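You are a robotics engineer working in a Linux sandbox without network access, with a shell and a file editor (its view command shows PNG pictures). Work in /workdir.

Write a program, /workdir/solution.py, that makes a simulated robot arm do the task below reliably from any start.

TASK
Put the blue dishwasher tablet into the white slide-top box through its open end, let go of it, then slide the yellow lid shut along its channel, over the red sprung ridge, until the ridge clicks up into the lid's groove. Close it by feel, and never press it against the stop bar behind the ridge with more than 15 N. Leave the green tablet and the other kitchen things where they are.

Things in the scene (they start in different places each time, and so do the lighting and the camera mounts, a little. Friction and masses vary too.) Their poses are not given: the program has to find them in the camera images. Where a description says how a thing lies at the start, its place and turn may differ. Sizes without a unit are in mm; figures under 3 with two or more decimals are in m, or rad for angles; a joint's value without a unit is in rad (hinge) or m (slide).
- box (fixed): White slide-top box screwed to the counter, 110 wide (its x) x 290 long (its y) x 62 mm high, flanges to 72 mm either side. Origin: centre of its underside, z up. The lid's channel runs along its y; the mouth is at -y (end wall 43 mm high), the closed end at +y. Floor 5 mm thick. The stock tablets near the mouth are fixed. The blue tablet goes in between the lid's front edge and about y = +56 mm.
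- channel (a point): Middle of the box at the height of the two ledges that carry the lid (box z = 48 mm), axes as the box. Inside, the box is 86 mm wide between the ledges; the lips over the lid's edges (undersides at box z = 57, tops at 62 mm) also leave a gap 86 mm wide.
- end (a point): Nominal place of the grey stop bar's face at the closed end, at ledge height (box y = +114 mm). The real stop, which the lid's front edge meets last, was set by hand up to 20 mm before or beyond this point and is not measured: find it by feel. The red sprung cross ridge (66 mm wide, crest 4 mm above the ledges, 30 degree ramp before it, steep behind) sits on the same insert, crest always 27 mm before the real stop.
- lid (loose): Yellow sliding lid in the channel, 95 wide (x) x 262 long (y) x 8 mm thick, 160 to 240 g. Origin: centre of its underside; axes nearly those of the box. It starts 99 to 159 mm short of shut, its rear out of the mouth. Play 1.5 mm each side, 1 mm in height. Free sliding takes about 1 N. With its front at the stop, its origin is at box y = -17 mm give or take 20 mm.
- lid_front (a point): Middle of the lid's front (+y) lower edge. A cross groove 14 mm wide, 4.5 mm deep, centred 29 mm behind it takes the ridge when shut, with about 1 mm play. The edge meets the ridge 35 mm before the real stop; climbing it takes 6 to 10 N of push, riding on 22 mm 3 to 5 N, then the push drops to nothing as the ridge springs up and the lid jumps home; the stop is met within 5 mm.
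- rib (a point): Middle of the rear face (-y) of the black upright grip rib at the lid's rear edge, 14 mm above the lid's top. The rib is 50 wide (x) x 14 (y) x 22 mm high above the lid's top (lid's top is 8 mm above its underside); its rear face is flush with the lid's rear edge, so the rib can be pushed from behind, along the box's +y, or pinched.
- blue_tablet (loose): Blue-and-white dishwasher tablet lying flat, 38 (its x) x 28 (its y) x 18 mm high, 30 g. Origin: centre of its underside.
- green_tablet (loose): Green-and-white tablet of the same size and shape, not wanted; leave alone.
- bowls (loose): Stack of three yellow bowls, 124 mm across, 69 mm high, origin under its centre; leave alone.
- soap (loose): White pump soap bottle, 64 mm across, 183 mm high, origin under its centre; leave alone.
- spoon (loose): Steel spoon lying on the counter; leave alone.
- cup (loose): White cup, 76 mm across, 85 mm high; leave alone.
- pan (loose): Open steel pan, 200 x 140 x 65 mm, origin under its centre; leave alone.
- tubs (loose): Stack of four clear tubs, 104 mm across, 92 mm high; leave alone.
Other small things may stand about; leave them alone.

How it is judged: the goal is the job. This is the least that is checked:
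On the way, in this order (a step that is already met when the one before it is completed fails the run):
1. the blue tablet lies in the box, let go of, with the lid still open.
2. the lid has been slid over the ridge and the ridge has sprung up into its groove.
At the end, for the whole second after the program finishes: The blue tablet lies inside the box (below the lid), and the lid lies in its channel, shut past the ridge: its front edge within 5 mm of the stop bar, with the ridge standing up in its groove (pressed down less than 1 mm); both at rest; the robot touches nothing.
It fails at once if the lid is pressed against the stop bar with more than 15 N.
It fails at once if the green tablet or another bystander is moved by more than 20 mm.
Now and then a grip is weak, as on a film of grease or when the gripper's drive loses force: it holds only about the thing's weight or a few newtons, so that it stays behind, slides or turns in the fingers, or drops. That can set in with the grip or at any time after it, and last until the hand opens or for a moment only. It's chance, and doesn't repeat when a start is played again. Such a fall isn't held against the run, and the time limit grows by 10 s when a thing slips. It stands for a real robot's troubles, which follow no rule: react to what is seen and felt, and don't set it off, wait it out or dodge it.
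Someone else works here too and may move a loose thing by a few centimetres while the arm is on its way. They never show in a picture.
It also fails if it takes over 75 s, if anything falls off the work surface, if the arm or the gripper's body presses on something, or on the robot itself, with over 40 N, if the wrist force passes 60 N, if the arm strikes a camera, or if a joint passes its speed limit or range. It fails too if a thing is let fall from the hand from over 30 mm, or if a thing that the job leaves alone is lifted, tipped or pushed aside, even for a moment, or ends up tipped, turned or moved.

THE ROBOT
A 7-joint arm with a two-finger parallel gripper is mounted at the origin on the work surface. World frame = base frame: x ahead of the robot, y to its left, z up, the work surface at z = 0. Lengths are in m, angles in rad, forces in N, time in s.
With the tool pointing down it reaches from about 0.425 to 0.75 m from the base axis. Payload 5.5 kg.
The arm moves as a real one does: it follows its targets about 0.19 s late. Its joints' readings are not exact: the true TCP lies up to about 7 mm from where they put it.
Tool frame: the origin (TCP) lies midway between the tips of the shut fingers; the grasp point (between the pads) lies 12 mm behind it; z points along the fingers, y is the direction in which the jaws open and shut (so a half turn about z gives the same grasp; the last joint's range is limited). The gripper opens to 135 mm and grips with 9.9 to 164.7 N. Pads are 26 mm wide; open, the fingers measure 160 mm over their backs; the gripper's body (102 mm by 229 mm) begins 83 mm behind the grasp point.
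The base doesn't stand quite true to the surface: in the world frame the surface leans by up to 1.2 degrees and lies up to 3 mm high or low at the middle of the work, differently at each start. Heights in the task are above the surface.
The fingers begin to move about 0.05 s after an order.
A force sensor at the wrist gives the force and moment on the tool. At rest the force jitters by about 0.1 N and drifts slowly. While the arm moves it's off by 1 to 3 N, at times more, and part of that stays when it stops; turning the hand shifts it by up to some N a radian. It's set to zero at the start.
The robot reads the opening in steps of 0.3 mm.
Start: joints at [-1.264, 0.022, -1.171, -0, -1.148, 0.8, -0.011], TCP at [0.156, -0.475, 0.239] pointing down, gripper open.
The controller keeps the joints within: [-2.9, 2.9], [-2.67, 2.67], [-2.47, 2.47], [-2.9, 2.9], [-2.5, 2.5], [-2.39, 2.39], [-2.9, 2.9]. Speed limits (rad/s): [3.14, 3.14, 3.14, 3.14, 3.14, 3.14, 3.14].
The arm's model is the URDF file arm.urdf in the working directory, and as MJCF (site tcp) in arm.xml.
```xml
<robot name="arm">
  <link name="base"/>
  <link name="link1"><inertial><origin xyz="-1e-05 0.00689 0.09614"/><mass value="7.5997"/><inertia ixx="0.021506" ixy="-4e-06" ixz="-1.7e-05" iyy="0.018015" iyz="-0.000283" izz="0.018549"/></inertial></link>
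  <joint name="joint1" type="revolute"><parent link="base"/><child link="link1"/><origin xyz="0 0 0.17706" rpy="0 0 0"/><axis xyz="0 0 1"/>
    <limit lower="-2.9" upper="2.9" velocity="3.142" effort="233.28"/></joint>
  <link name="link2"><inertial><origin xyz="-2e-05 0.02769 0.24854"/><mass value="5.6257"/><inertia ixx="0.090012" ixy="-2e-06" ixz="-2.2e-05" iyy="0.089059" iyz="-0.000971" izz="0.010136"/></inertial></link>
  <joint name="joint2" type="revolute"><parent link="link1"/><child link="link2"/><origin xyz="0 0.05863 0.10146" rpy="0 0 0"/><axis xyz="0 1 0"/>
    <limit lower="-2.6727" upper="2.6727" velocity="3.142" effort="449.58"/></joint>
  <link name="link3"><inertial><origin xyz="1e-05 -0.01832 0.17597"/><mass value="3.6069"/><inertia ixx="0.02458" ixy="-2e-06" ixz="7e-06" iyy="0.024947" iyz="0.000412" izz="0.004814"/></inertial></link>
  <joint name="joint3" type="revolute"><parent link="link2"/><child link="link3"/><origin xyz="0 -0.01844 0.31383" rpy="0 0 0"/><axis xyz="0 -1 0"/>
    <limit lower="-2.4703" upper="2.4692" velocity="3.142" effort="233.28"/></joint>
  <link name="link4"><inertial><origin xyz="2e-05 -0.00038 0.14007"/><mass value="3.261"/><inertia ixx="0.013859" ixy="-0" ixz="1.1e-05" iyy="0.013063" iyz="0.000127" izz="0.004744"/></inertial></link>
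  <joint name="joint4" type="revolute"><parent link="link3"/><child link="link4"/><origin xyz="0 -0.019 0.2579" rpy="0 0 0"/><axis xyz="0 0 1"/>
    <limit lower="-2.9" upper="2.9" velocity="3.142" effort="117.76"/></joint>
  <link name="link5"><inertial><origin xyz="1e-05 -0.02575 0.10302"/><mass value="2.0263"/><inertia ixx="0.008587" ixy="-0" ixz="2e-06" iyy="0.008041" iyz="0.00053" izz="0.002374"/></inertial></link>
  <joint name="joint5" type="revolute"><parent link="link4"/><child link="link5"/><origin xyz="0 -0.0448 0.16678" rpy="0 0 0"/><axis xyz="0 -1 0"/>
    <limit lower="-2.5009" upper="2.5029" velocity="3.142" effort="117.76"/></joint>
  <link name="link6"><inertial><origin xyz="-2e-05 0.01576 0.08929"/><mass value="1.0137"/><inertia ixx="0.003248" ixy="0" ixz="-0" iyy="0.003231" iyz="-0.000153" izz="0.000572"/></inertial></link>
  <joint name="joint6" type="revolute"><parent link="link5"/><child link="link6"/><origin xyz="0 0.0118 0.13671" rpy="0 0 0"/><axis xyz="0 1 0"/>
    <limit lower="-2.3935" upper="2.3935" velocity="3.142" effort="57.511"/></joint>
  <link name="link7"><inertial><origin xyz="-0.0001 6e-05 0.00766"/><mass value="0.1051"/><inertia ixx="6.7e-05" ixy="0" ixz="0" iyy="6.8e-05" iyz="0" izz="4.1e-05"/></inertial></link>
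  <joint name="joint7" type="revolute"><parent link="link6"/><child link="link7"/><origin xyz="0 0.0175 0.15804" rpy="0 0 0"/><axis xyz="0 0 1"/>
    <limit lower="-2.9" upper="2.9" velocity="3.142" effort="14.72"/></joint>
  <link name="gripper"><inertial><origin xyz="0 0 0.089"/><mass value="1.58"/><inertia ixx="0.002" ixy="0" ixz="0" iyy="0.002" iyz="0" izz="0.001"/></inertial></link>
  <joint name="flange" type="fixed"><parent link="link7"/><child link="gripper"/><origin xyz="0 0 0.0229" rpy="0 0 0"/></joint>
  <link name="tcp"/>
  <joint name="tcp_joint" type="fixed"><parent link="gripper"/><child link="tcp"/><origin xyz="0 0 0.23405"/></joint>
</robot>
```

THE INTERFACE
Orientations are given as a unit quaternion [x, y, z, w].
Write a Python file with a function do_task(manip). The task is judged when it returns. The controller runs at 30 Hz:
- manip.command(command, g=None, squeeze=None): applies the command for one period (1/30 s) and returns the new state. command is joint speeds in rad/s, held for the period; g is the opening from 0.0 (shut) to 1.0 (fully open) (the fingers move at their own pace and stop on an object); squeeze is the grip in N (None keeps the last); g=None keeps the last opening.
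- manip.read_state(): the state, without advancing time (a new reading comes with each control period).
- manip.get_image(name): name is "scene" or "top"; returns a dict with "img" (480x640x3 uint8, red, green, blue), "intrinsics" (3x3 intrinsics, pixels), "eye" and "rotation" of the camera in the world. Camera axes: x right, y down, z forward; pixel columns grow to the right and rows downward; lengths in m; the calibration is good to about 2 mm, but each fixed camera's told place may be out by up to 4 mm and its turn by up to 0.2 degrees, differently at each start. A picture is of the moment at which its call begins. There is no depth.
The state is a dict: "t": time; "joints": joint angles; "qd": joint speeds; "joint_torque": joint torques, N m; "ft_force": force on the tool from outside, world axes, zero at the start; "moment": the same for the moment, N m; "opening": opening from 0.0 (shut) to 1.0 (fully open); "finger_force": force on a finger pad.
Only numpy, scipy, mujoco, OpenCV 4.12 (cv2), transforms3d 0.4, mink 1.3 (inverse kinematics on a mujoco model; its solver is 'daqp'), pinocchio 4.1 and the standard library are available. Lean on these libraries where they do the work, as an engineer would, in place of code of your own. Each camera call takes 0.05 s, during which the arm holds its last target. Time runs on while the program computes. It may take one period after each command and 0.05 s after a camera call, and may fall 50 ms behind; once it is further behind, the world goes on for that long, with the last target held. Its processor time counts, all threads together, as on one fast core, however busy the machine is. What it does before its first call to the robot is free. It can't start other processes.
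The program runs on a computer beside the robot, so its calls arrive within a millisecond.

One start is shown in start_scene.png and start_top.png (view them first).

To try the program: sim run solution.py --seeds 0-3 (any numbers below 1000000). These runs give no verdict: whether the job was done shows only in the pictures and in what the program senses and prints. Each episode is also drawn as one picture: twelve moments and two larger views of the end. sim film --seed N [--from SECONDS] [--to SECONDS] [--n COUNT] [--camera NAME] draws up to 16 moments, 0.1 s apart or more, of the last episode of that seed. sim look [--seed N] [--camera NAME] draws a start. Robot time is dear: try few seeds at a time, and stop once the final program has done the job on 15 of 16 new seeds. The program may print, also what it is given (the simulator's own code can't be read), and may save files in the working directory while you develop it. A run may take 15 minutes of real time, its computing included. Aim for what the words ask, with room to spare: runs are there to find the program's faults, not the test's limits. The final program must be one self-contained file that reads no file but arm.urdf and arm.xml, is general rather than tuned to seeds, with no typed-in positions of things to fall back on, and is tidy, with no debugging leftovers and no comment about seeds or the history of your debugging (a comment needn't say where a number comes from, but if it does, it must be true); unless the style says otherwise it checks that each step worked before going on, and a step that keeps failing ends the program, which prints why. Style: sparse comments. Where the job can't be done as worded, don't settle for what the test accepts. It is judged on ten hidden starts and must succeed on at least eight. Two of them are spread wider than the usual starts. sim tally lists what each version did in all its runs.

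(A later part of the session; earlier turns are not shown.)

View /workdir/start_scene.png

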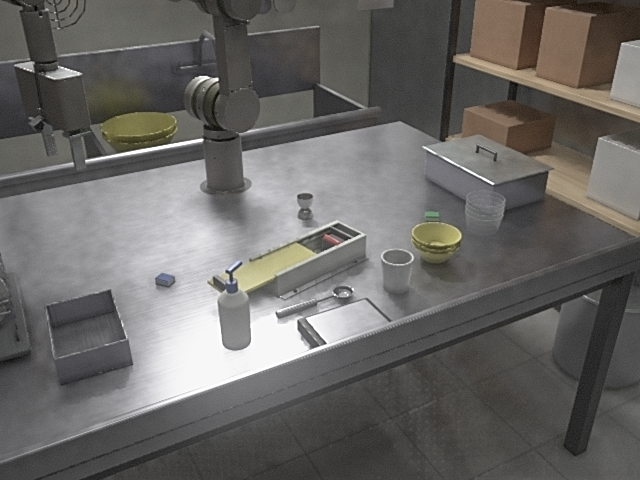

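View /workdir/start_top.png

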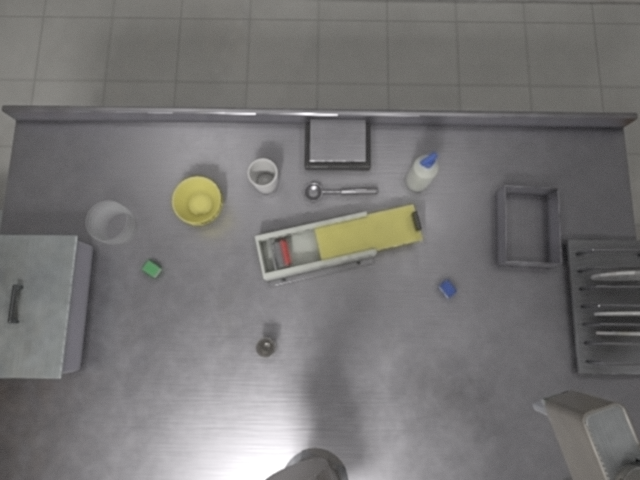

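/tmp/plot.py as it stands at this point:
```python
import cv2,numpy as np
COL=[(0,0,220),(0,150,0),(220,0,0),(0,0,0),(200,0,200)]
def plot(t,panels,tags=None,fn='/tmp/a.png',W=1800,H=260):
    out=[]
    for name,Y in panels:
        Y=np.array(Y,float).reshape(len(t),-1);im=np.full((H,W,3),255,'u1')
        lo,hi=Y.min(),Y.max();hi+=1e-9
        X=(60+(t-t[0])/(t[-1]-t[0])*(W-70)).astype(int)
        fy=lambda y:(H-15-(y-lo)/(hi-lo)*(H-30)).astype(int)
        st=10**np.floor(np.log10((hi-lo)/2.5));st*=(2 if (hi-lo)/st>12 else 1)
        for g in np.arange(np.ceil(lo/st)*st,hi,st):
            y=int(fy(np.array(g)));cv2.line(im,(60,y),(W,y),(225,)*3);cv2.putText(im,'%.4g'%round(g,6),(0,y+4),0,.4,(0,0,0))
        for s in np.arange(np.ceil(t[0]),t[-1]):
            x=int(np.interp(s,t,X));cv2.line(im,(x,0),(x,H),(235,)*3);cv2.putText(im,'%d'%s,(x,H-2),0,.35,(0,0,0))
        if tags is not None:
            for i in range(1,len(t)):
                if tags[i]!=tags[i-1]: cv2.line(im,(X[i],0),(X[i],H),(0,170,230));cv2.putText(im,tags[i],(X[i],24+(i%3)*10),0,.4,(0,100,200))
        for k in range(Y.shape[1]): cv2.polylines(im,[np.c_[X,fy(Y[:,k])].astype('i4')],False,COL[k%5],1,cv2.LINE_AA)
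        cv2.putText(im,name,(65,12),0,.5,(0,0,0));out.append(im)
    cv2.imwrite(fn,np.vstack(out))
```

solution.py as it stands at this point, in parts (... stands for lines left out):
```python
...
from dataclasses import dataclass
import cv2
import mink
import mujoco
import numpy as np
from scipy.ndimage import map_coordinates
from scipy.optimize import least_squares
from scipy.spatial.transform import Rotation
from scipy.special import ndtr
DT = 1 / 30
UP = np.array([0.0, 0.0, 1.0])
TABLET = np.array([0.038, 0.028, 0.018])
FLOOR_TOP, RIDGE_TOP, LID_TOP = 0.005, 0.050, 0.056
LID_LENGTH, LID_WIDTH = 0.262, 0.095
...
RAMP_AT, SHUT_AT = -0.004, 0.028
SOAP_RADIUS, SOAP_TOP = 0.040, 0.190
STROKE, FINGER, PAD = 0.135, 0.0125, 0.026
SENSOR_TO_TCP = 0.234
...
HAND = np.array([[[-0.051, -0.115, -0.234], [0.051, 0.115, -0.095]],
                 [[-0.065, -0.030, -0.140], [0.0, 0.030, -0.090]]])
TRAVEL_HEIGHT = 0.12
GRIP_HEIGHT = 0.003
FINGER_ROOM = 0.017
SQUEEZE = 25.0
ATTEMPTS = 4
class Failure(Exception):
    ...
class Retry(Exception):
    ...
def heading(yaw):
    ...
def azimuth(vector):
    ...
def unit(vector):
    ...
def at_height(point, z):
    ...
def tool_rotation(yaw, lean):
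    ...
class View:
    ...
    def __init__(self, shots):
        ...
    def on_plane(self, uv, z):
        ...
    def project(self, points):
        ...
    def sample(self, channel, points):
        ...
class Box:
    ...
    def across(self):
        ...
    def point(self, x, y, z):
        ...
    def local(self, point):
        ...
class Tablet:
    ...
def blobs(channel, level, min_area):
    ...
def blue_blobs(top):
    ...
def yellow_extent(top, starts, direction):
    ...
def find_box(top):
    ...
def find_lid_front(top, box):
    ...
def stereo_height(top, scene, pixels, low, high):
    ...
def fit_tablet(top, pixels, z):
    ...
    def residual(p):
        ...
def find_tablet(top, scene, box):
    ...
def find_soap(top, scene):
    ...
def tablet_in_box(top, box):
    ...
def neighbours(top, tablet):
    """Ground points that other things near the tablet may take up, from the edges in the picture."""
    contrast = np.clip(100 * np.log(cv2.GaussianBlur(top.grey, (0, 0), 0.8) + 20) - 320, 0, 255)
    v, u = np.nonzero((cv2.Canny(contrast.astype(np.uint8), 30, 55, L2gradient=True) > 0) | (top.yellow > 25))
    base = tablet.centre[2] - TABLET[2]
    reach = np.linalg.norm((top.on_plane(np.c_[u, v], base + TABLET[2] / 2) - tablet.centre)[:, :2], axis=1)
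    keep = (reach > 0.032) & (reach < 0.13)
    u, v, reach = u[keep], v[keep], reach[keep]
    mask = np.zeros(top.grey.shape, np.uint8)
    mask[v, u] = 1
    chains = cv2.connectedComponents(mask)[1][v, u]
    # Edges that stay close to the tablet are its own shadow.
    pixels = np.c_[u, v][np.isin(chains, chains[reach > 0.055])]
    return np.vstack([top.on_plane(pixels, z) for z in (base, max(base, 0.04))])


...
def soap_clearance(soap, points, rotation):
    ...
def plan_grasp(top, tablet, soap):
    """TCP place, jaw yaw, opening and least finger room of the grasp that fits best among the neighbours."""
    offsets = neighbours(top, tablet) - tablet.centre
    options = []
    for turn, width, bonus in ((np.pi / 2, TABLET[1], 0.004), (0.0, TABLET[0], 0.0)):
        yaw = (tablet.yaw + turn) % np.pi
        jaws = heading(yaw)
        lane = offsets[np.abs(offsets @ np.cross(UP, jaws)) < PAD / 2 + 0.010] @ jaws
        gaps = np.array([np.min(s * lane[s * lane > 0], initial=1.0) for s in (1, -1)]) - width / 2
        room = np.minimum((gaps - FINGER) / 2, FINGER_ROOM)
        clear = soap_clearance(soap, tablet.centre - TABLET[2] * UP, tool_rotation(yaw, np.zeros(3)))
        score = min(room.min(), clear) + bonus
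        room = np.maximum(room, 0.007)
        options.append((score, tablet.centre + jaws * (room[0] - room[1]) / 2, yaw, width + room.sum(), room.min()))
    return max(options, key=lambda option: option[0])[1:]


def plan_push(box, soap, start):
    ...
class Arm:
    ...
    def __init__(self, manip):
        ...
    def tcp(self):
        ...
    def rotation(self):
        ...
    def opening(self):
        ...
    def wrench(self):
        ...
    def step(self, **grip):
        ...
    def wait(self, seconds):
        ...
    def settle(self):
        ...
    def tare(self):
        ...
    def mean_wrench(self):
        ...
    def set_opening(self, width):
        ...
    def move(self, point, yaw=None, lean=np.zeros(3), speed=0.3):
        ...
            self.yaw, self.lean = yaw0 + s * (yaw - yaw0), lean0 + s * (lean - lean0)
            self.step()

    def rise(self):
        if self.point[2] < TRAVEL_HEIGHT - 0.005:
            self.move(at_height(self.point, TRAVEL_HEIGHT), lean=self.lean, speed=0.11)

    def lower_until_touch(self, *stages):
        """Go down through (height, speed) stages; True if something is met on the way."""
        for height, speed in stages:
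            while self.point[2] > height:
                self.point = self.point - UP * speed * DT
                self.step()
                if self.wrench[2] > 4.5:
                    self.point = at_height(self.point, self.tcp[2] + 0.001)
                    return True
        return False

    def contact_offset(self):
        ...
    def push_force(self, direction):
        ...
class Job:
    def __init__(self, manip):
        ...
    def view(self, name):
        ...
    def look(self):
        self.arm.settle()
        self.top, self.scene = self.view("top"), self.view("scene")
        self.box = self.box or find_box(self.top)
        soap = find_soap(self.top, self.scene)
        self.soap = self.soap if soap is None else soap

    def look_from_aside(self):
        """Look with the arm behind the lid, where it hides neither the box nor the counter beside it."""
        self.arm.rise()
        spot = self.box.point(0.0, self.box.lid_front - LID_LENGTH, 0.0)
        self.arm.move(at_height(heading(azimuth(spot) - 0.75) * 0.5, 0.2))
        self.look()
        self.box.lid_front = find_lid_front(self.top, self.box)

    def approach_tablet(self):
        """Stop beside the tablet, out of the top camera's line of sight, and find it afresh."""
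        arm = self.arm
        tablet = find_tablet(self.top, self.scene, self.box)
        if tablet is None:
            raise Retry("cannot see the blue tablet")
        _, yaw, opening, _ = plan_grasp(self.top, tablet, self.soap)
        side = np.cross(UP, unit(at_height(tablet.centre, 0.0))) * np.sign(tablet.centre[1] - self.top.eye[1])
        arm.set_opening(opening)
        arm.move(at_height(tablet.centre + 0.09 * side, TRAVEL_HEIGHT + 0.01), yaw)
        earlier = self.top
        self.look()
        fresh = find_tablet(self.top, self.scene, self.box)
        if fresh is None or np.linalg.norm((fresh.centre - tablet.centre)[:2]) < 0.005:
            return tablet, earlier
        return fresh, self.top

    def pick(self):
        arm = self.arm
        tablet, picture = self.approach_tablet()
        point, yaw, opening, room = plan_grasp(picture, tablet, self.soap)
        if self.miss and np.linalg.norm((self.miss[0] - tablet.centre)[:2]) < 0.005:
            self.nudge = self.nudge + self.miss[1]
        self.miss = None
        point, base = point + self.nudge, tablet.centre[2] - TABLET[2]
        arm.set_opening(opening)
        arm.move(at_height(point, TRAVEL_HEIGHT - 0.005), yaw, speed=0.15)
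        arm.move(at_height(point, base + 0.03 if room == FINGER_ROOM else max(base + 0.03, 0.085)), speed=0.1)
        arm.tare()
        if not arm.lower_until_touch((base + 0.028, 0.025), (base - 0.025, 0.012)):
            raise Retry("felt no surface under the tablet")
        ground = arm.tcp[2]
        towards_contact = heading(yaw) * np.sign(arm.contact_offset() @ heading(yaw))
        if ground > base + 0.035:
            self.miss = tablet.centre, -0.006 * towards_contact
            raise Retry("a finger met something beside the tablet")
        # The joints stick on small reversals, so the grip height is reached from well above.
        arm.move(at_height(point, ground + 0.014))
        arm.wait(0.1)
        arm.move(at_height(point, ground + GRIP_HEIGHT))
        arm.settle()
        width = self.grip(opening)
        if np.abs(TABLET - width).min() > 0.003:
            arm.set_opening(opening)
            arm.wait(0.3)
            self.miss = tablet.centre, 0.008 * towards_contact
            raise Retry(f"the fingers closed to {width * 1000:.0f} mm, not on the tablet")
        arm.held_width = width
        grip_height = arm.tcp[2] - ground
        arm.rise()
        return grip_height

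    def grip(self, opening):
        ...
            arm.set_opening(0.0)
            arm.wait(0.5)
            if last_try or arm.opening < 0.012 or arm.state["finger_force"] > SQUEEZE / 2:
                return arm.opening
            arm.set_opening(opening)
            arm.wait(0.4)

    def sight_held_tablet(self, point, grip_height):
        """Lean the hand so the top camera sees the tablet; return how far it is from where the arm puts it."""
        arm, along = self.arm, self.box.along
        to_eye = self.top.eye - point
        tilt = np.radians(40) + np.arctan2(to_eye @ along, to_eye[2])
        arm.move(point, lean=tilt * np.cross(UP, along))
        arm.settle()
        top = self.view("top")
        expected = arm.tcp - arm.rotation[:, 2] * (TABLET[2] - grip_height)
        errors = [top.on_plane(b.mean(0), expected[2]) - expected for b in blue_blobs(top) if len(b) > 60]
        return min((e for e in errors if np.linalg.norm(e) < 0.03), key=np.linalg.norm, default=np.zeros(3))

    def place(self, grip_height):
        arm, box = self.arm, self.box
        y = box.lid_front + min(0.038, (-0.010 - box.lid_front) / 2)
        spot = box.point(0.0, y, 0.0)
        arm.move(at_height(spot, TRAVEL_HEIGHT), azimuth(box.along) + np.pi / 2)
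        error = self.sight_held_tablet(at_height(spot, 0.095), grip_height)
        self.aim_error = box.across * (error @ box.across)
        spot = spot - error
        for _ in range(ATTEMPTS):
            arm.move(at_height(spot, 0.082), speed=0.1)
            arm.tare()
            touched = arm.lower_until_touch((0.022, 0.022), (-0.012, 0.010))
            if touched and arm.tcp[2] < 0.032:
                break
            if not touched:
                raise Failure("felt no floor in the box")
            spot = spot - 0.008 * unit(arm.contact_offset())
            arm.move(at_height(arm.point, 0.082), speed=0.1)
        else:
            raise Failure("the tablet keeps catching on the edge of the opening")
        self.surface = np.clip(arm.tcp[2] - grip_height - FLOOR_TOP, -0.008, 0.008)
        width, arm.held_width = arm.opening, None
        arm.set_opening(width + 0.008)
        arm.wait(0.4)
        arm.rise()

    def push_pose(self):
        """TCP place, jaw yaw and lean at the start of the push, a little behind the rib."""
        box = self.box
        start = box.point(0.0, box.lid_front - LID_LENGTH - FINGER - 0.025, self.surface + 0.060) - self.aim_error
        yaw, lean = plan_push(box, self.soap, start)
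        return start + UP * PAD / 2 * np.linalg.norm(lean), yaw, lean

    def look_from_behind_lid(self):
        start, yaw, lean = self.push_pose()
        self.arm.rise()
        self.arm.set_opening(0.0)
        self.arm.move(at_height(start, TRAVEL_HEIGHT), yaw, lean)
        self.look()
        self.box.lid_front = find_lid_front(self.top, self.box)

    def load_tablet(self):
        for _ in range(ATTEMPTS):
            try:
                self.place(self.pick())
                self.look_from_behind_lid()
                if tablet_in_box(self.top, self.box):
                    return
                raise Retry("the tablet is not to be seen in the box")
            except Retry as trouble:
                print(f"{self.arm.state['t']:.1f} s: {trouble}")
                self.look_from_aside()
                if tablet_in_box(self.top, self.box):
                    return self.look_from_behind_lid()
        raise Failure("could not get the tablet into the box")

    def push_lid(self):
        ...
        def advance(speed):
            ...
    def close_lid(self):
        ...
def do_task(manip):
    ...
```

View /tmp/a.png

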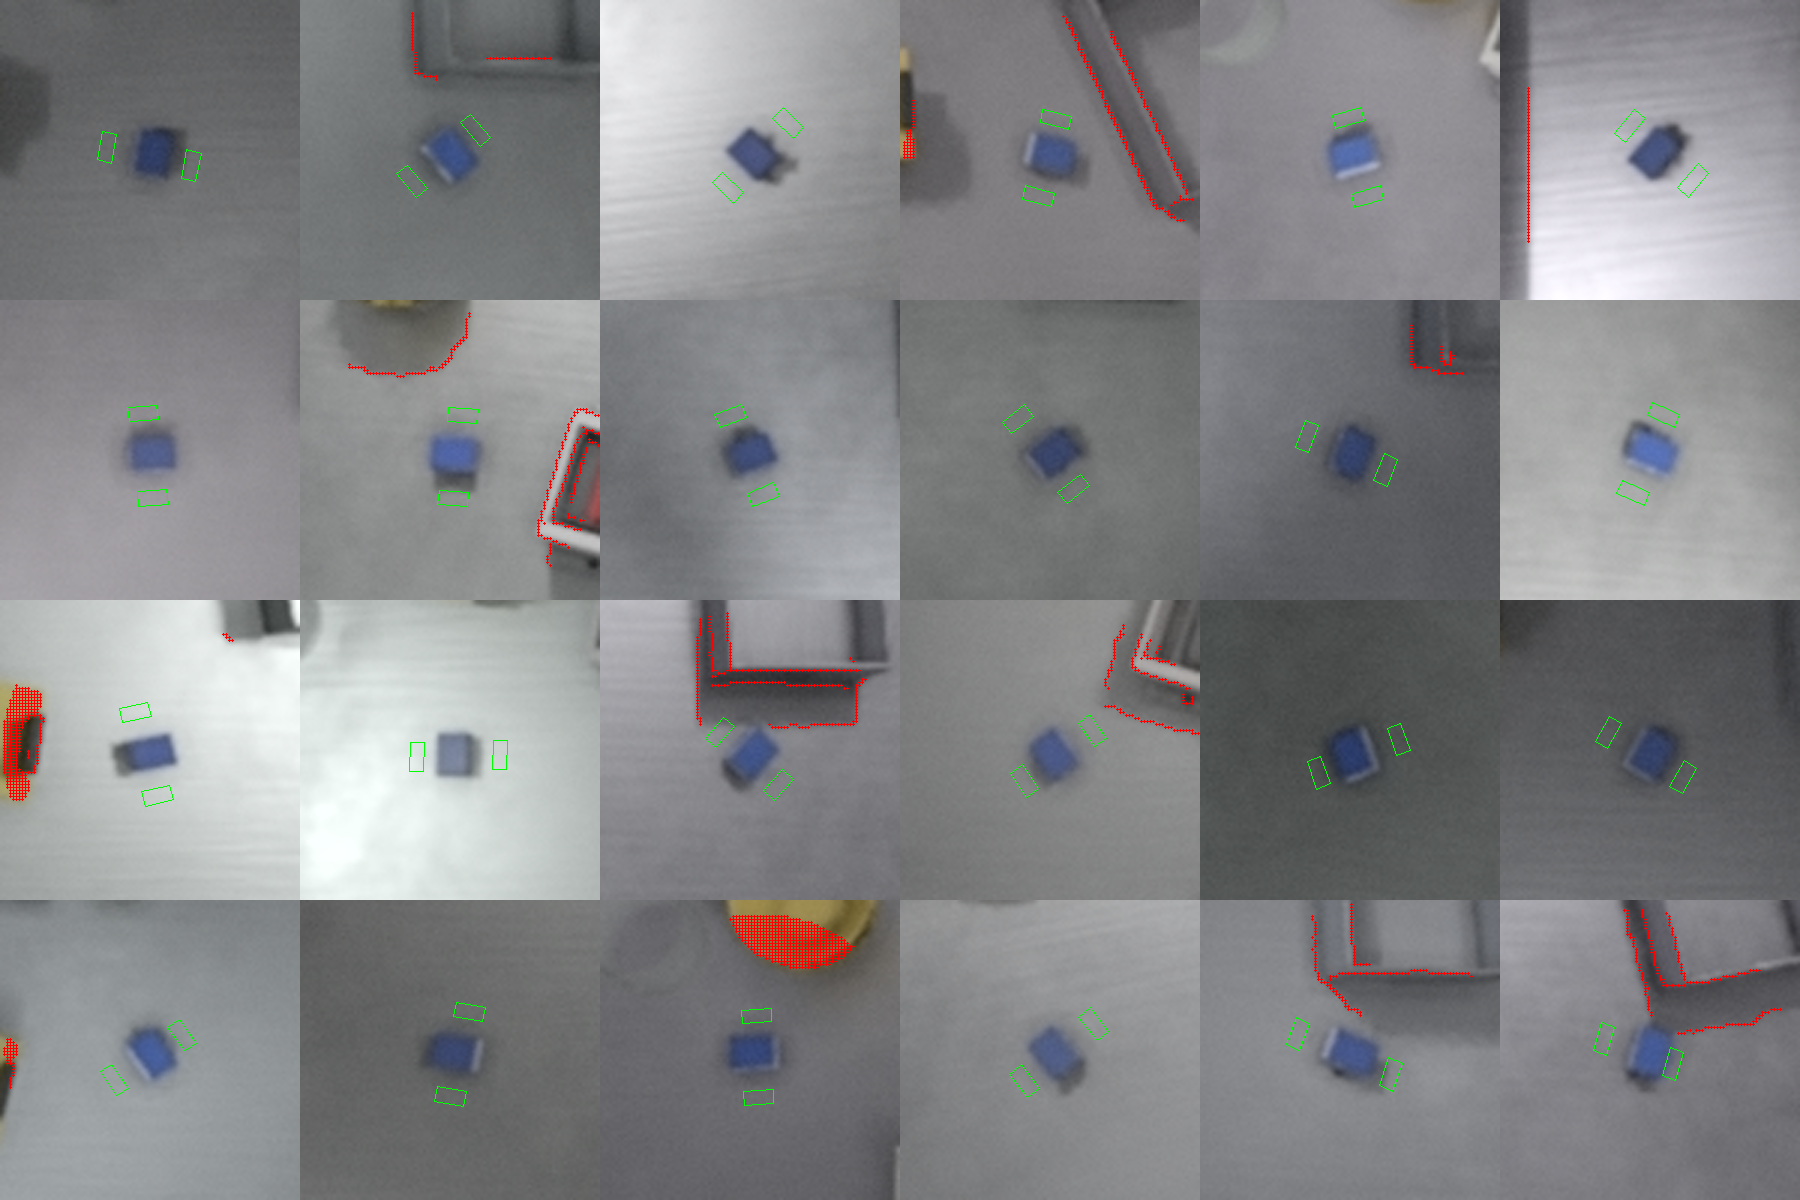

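```bash
cd /workdir; sed -i 's/np.maximum(room, 0.007)/np.maximum(room, 0.012)/; s/, 30, 55, L2gradient/, 22, 42, L2gradient/' solution.py
cat > devtail.py <<'E'


import pickle, functools, time, os
_do=do_task
_LOG=[];_TAG=['']; _IM=[]
def _wrap(cls,name,show=False):
    f=getattr(cls,name)
    def g(self,*a,**k):
        old=_TAG[0];_TAG[0]=name
        try: r=f(self,*a,**k)
        finally: _TAG[0]=old
        if show: print('  %.1f %s ->'%(_LOG[-1]['t'],name),show(self,r))
        return r
    setattr(cls,name,g)
mm=lambda v:np.round(np.array(v)*1e3,1)
_wrap(Job,'approach_tablet',lambda s,r:(mm(r[0].centre),round(r[0].misfit,3),'fresh' if r[1] is s.top else 'earlier',(lambda f:f and mm(f.centre))(find_tablet(s.top,s.scene,s.box))))
_wrap(Job,'pick',lambda s,r:mm(r))
_wrap(Job,'grip',lambda s,r:(mm(r),s.arm.state['finger_force']))
_wrap(Job,'sight_held_tablet',lambda s,r:mm([r@s.box.across,r@s.box.along]))
_wrap(Job,'place',lambda s,r:mm(s.surface))
_wrap(Job,'look_from_behind_lid',lambda s,r:(mm(s.box.lid_front),'aim',mm(s.box.lid_front+min(.038,(-.01-s.box.lid_front)/2)),[mm(q[:2]) for q in [s.box.local(s.top.on_plane(b.mean(0),.023)) for b in blue_blobs(s.top)] if abs(q[0])<.06]))
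_wrap(Job,'look_from_aside')
_wrap(Job,'push_lid')
_wrap(Job,'close_lid',lambda s,r:mm(s.box.lid_front))
_wrap(Arm,'lower_until_touch',lambda s,r:(r,mm(s.tcp)))
_step=Arm.step
def step(self,**k):
    try: _step(self,**k)
    finally: _LOG.append(dict(self.state,p=self.point.copy(),tcp=self.tcp,tag=_TAG[0],w=self.wrench,R=self.rotation))
Arm.step=step
_init=Job.__init__;_J=[]
def init(self,m): _J.append(self);_init(self,m)
Job.__init__=init
_view=Job.view
def view(self,name):
    shots=[self.manip.get_image(name) for _ in range(2)];_IM.append((self.arm.state['t'],name,_TAG[0],shots));return View(shots)
Job.view=view
def do_task(manip):
    try: _do(manip)
    finally:
        n='logs/r%d.pkl'%(time.time()*1000%1e8);print(n,'end %.1f'%_LOG[-1]['t'])
        pickle.dump(dict(log=_LOG,im=_IM,box=(_J[0].box.origin,_J[0].box.along)),open(n,'wb'))
E
mkdir -p logs; cat solution.py devtail.py > dev.py; sim run dev.py --seeds 1-2
```

```text
seed 1: ran (37.73 s)
  peaks (forces smoothed over 0.04 s; joint_speed as a share of its limit): {'wrist_N': 11.12, 'joint_speed': 0.63}
  printed:
      2.3 approach_tablet -> (array([ 425.9, -490.6,   18. ]), np.float64(0.08), 'earlier', array([ 425.8, -490.8,   18. ]))
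      6.6 lower_until_touch -> (True, array([ 426.3, -491. ,    5.1]))
      8.6 grip -> (np.float64(28.0), 24.99940451234579)
      9.6 pick -> 4.6
      13.2 sight_held_tablet -> [-0.   2.5]
      18.8 lower_until_touch -> (True, array([498.6, 183.5,  12.7]))
      20.2 place -> 3.0
      21.7 look_from_behind_lid -> (np.float64(-85.0), 'aim', np.float64(-47.5), [array([  1.1, -45.6])])
      36.2 close_lid -> 30.0
    The tablet is in the box and the lid is shut.
    logs/r25239119.pkl end 36.2
seed 2: ran (40.45 s, 0.12 s of it while the program computed)
  peaks (forces smoothed over 0.04 s; joint_speed as a share of its limit): {'wrist_N': 13.04, 'joint_speed': 0.57}; upsets: ['blue_tablet was moved 19 mm at 2.7 s']
  printed:
      3.8 approach_tablet -> (array([463.7, 360.4,  26. ]), np.float64(0.076), 'fresh', array([463.7, 360.4,  26. ]))
      8.8 lower_until_touch -> (True, array([464.2, 360.8,   5.3]))
      10.8 grip -> (np.float64(28.0), 24.999680444598198)
      11.8 pick -> 4.5
      14.3 sight_held_tablet -> [ 6.4 -1.6]
      20.1 lower_until_touch -> (True, array([615.3,  65.8,  11.3]))
      21.5 place -> 1.8
      23.1 look_from_behind_lid -> (np.float64(-113.5), 'aim', np.float64(-75.5), [array([ -1.6, -72.3])])
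      38.9 close_lid -> 30.5
    The tablet is in the box and the lid is shut.
    logs/r25239081.pkl end 38.9
seed 1 drawn, picture: /workdir/pics/film_29_1.png
seed 2 drawn, picture: /workdir/pics/film_29_2.png
2 run
```

```bash
cd /workdir; cat > /tmp/p3.py <<'E'
import sys;sys.path.insert(0,'/tmp')
from plot import *
import pickle
ims=[]
for f in sys.argv[1:]:
    D=pickle.load(open(f,'rb'));L=[l for l in D['log']];al=D['box'][1]
    i=[k for k,l in enumerate(L) if l['tag']=='push_lid'];L=L[i[0]:i[-1]+25]
    g=lambda k:np.array([l[k] for l in L]);t=g('t');w=g('w')
    pm=-np.cross(w[:,3:],g('R')[:,:,2])@al/.234
    plot(t,[(f+' push(moment) red, force green, Fz blue',np.c_[pm,-w[:,:3]@al,w[:,2]])],g('tag'),H=230);ims.append(cv2.imread('/tmp/a.png'))
    s=g('tcp')@al*1e3;on=np.argmax(pm>3);e=len(i)-1;ck=on+np.argmax((pm[on:]<1.2)&(s[on:]>s[on]+10))
    print(f,'free %.1f onset at travel %.1f peak %.1f ride %.1f click +%.1f end +%.1f stop peak %.1f/%.1f'%(np.median(pm[on-60:on-20]),s[on]-s[0],pm[on:ck].max(),np.median(pm[on:ck]),s[ck]-s[on],s[e]-s[on],pm[ck:].max(),(-w[ck:,:3]@al).max()))
cv2.imwrite('/tmp/a.png',np.vstack(ims))
E
python /tmp/p3.py logs/*.pkl; python - <<'E'
import pickle,glob,cv2,numpy as np
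rows=[]
for f in sorted(glob.glob('logs/*.pkl')):
    D=pickle.load(open(f,'rb'));rows.append(np.hstack([cv2.resize(s[0]['img'],None,fx=.75,fy=.75) for t,n,tag,s in D['im'] if n=='top'][1:]))
cv2.imwrite('/tmp/b.png',np.vstack(rows)[...,::-1])
E
```

View /tmp/a.png

View /tmp/b.png

```text
logs/r25239081.pkl free 0.4 onset at travel 127.1 peak 8.7 ride 4.0 click +28.5 end +32.7 stop peak 3.1/3.0
logs/r25239119.pkl free 0.7 onset at travel 95.1 peak 9.2 ride 4.5 click +28.8 end +32.6 stop peak 3.6/3.9
```

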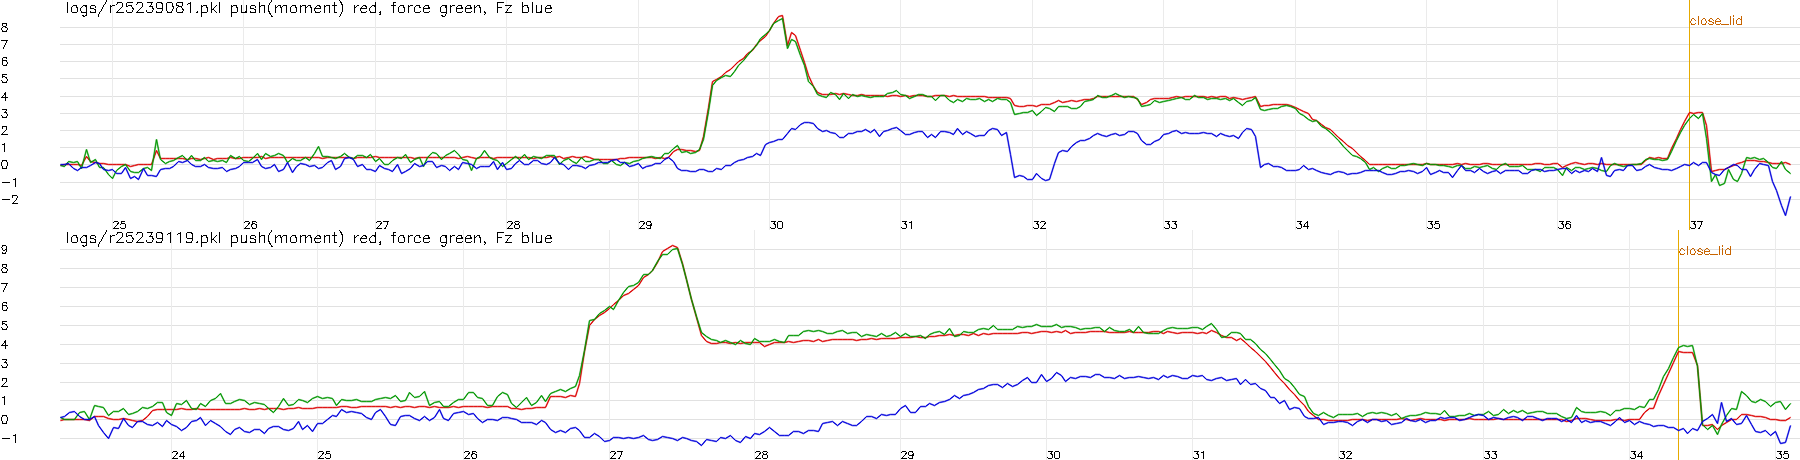

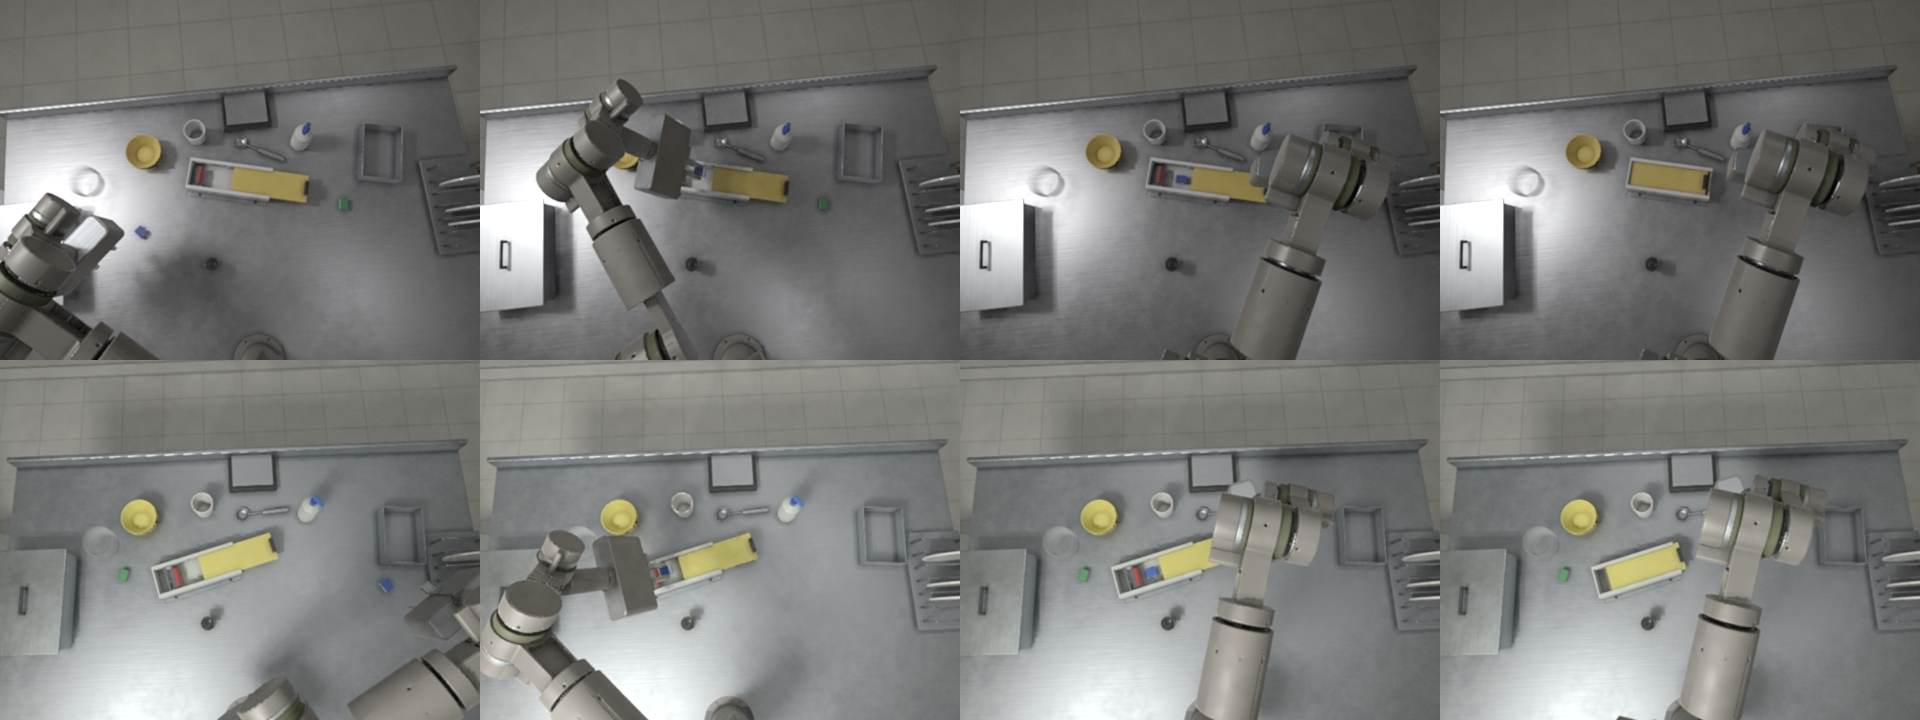

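```bash
cd /workdir; python - <<'E'
from solution import *
import pickle
d=pickle.load(open('data/s3.pkl','rb'));top=View(d['top']);sc=View(d['scene'])
ims=[]
for n,v in(('top',top),('scene',sc)):
    im=cv2.resize(d[n][0]['img'],None,fx=1.5,fy=1.5)
    for y,z,col in((.6,0,(255,0,0)),(.6,.12,(0,255,0)),(-.65,0,(255,0,0)),(-.65,.2,(0,255,0)),(-.7,.15,(0,255,255))):
        uv=(v.project(np.array([[.25,y,z],[.6,y,z]]))*1.5).astype('i4');cv2.polylines(im,[uv],False,col)
    ims.append(im)
cv2.imwrite('/tmp/a.png',np.hstack(ims)[...,::-1])
E
mkdir -p old; mv logs/* old; sim run dev.py --seeds 9,14,16,23
```

View /tmp/a.png

```text
seed 9: ran (37.17 s)
  peaks (forces smoothed over 0.04 s; joint_speed as a share of its limit): {'wrist_N': 12.62, 'joint_speed': 0.47}; upsets: ['blue_tablet was moved 22 mm at 1.0 s']
  printed:
      1.6 approach_tablet -> (array([ 363.4, -472.8,   26. ]), np.float64(0.078), 'fresh', array([ 363.4, -472.8,   26. ]))
      6.0 lower_until_touch -> (True, array([ 363.8, -473.3,    7.9]))
      8.0 grip -> (np.float64(28.0), 25.000346254524857)
      9.0 pick -> 4.7
      12.6 sight_held_tablet -> [ 6.3 -3.7]
      17.9 lower_until_touch -> (True, array([594.4, 151.7,  16.7]))
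      19.2 place -> 7.1
      20.8 look_from_behind_lid -> (np.float64(-83.5), 'aim', np.float64(-46.8), [array([  0.7, -39. ])])
      35.7 close_lid -> 29.5
    The tablet is in the box and the lid is shut.
    logs/r25299196.pkl end 35.7
seed 14: ran (40.03 s)
  peaks (forces smoothed over 0.04 s; joint_speed as a share of its limit): {'wrist_N': 15.46, 'joint_speed': 0.38}
  printed:
      2.0 approach_tablet -> (array([ 524.7, -443. ,   26. ]), np.float64(0.079), 'earlier', array([ 524.9, -443.8,   24. ]))
      8.5 lower_until_touch -> (True, array([ 523.5, -445.2,    4.5]))
      10.5 grip -> (np.float64(28.0), 25.000098310410976)
      11.5 pick -> 6.3
      15.0 sight_held_tablet -> [0.1 6.3]
      20.7 lower_until_touch -> (True, array([605.9, 196.3,  11.8]))
      22.1 place -> 0.5
      23.6 look_from_behind_lid -> (np.float64(-85.0), 'aim', np.float64(-47.5), [array([ -0.8, -40.8])])
      38.5 close_lid -> 30.5
    The tablet is in the box and the lid is shut.
    logs/r25302450.pkl end 38.5
seed 16: ran (41.69 s, 0.06 s of it while the program computed)
  peaks (forces smoothed over 0.04 s; joint_speed as a share of its limit): {'wrist_N': 12.64, 'joint_speed': 0.65}; upsets: ['blue_tablet was moved 20 mm at 2.6 s']
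  printed:
      3.9 approach_tablet -> (array([449.4, 392.7,  18. ]), np.float64(0.084), 'fresh', array([449.4, 392.7,  18. ]))
      8.6 lower_until_touch -> (True, array([449.9, 393.2,   1.8]))
      10.6 grip -> (np.float64(28.0), 25.0004805251956)
      11.6 pick -> 4.6
      14.8 sight_held_tablet -> [-0.1 -3. ]
      20.3 lower_until_touch -> (True, array([582.5, -44.6,  14.6]))
      21.7 place -> 5.1
      23.3 look_from_behind_lid -> (np.float64(-114.5), 'aim', np.float64(-76.5), [array([  1.3, -70. ])])
      40.2 close_lid -> 30.0
    The tablet is in the box and the lid is shut.
    logs/r25301496.pkl end 40.2
seed 23: ran (40.24 s, 0.07 s of it while the program computed)
  peaks (forces smoothed over 0.04 s; joint_speed as a share of its limit): {'wrist_N': 11.82, 'joint_speed': 0.49}; upsets: ['blue_tablet was moved 27 mm at 0.9 s']
  printed:
      1.7 approach_tablet -> (array([ 446.4, -464.2,   26. ]), np.float64(0.081), 'fresh', array([ 446.4, -464.2,   26. ]))
      8.2 lower_until_touch -> (True, array([ 447.7, -462.2,    8.6]))
      10.2 grip -> (np.float64(28.0), 24.999786531552672)
      11.2 pick -> 5.1
      14.5 sight_held_tablet -> [ 2.  -4.4]
      19.9 lower_until_touch -> (True, array([623. ,  95.7,  14.3]))
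      21.3 place -> 4.2
      22.9 look_from_behind_lid -> (np.float64(-91.5), 'aim', np.float64(-53.5), [array([ -0.3, -49.4])])
      38.7 close_lid -> 30.5
    The tablet is in the box and the lid is shut.
    logs/r25299883.pkl end 38.7
seed 9 drawn, picture: /workdir/pics/film_33_9.png
seed 14 drawn, picture: /workdir/pics/film_33_14.png
seed 16 drawn, picture: /workdir/pics/film_33_16.png
seed 23 drawn, picture: /workdir/pics/film_33_23.png
4 run
```

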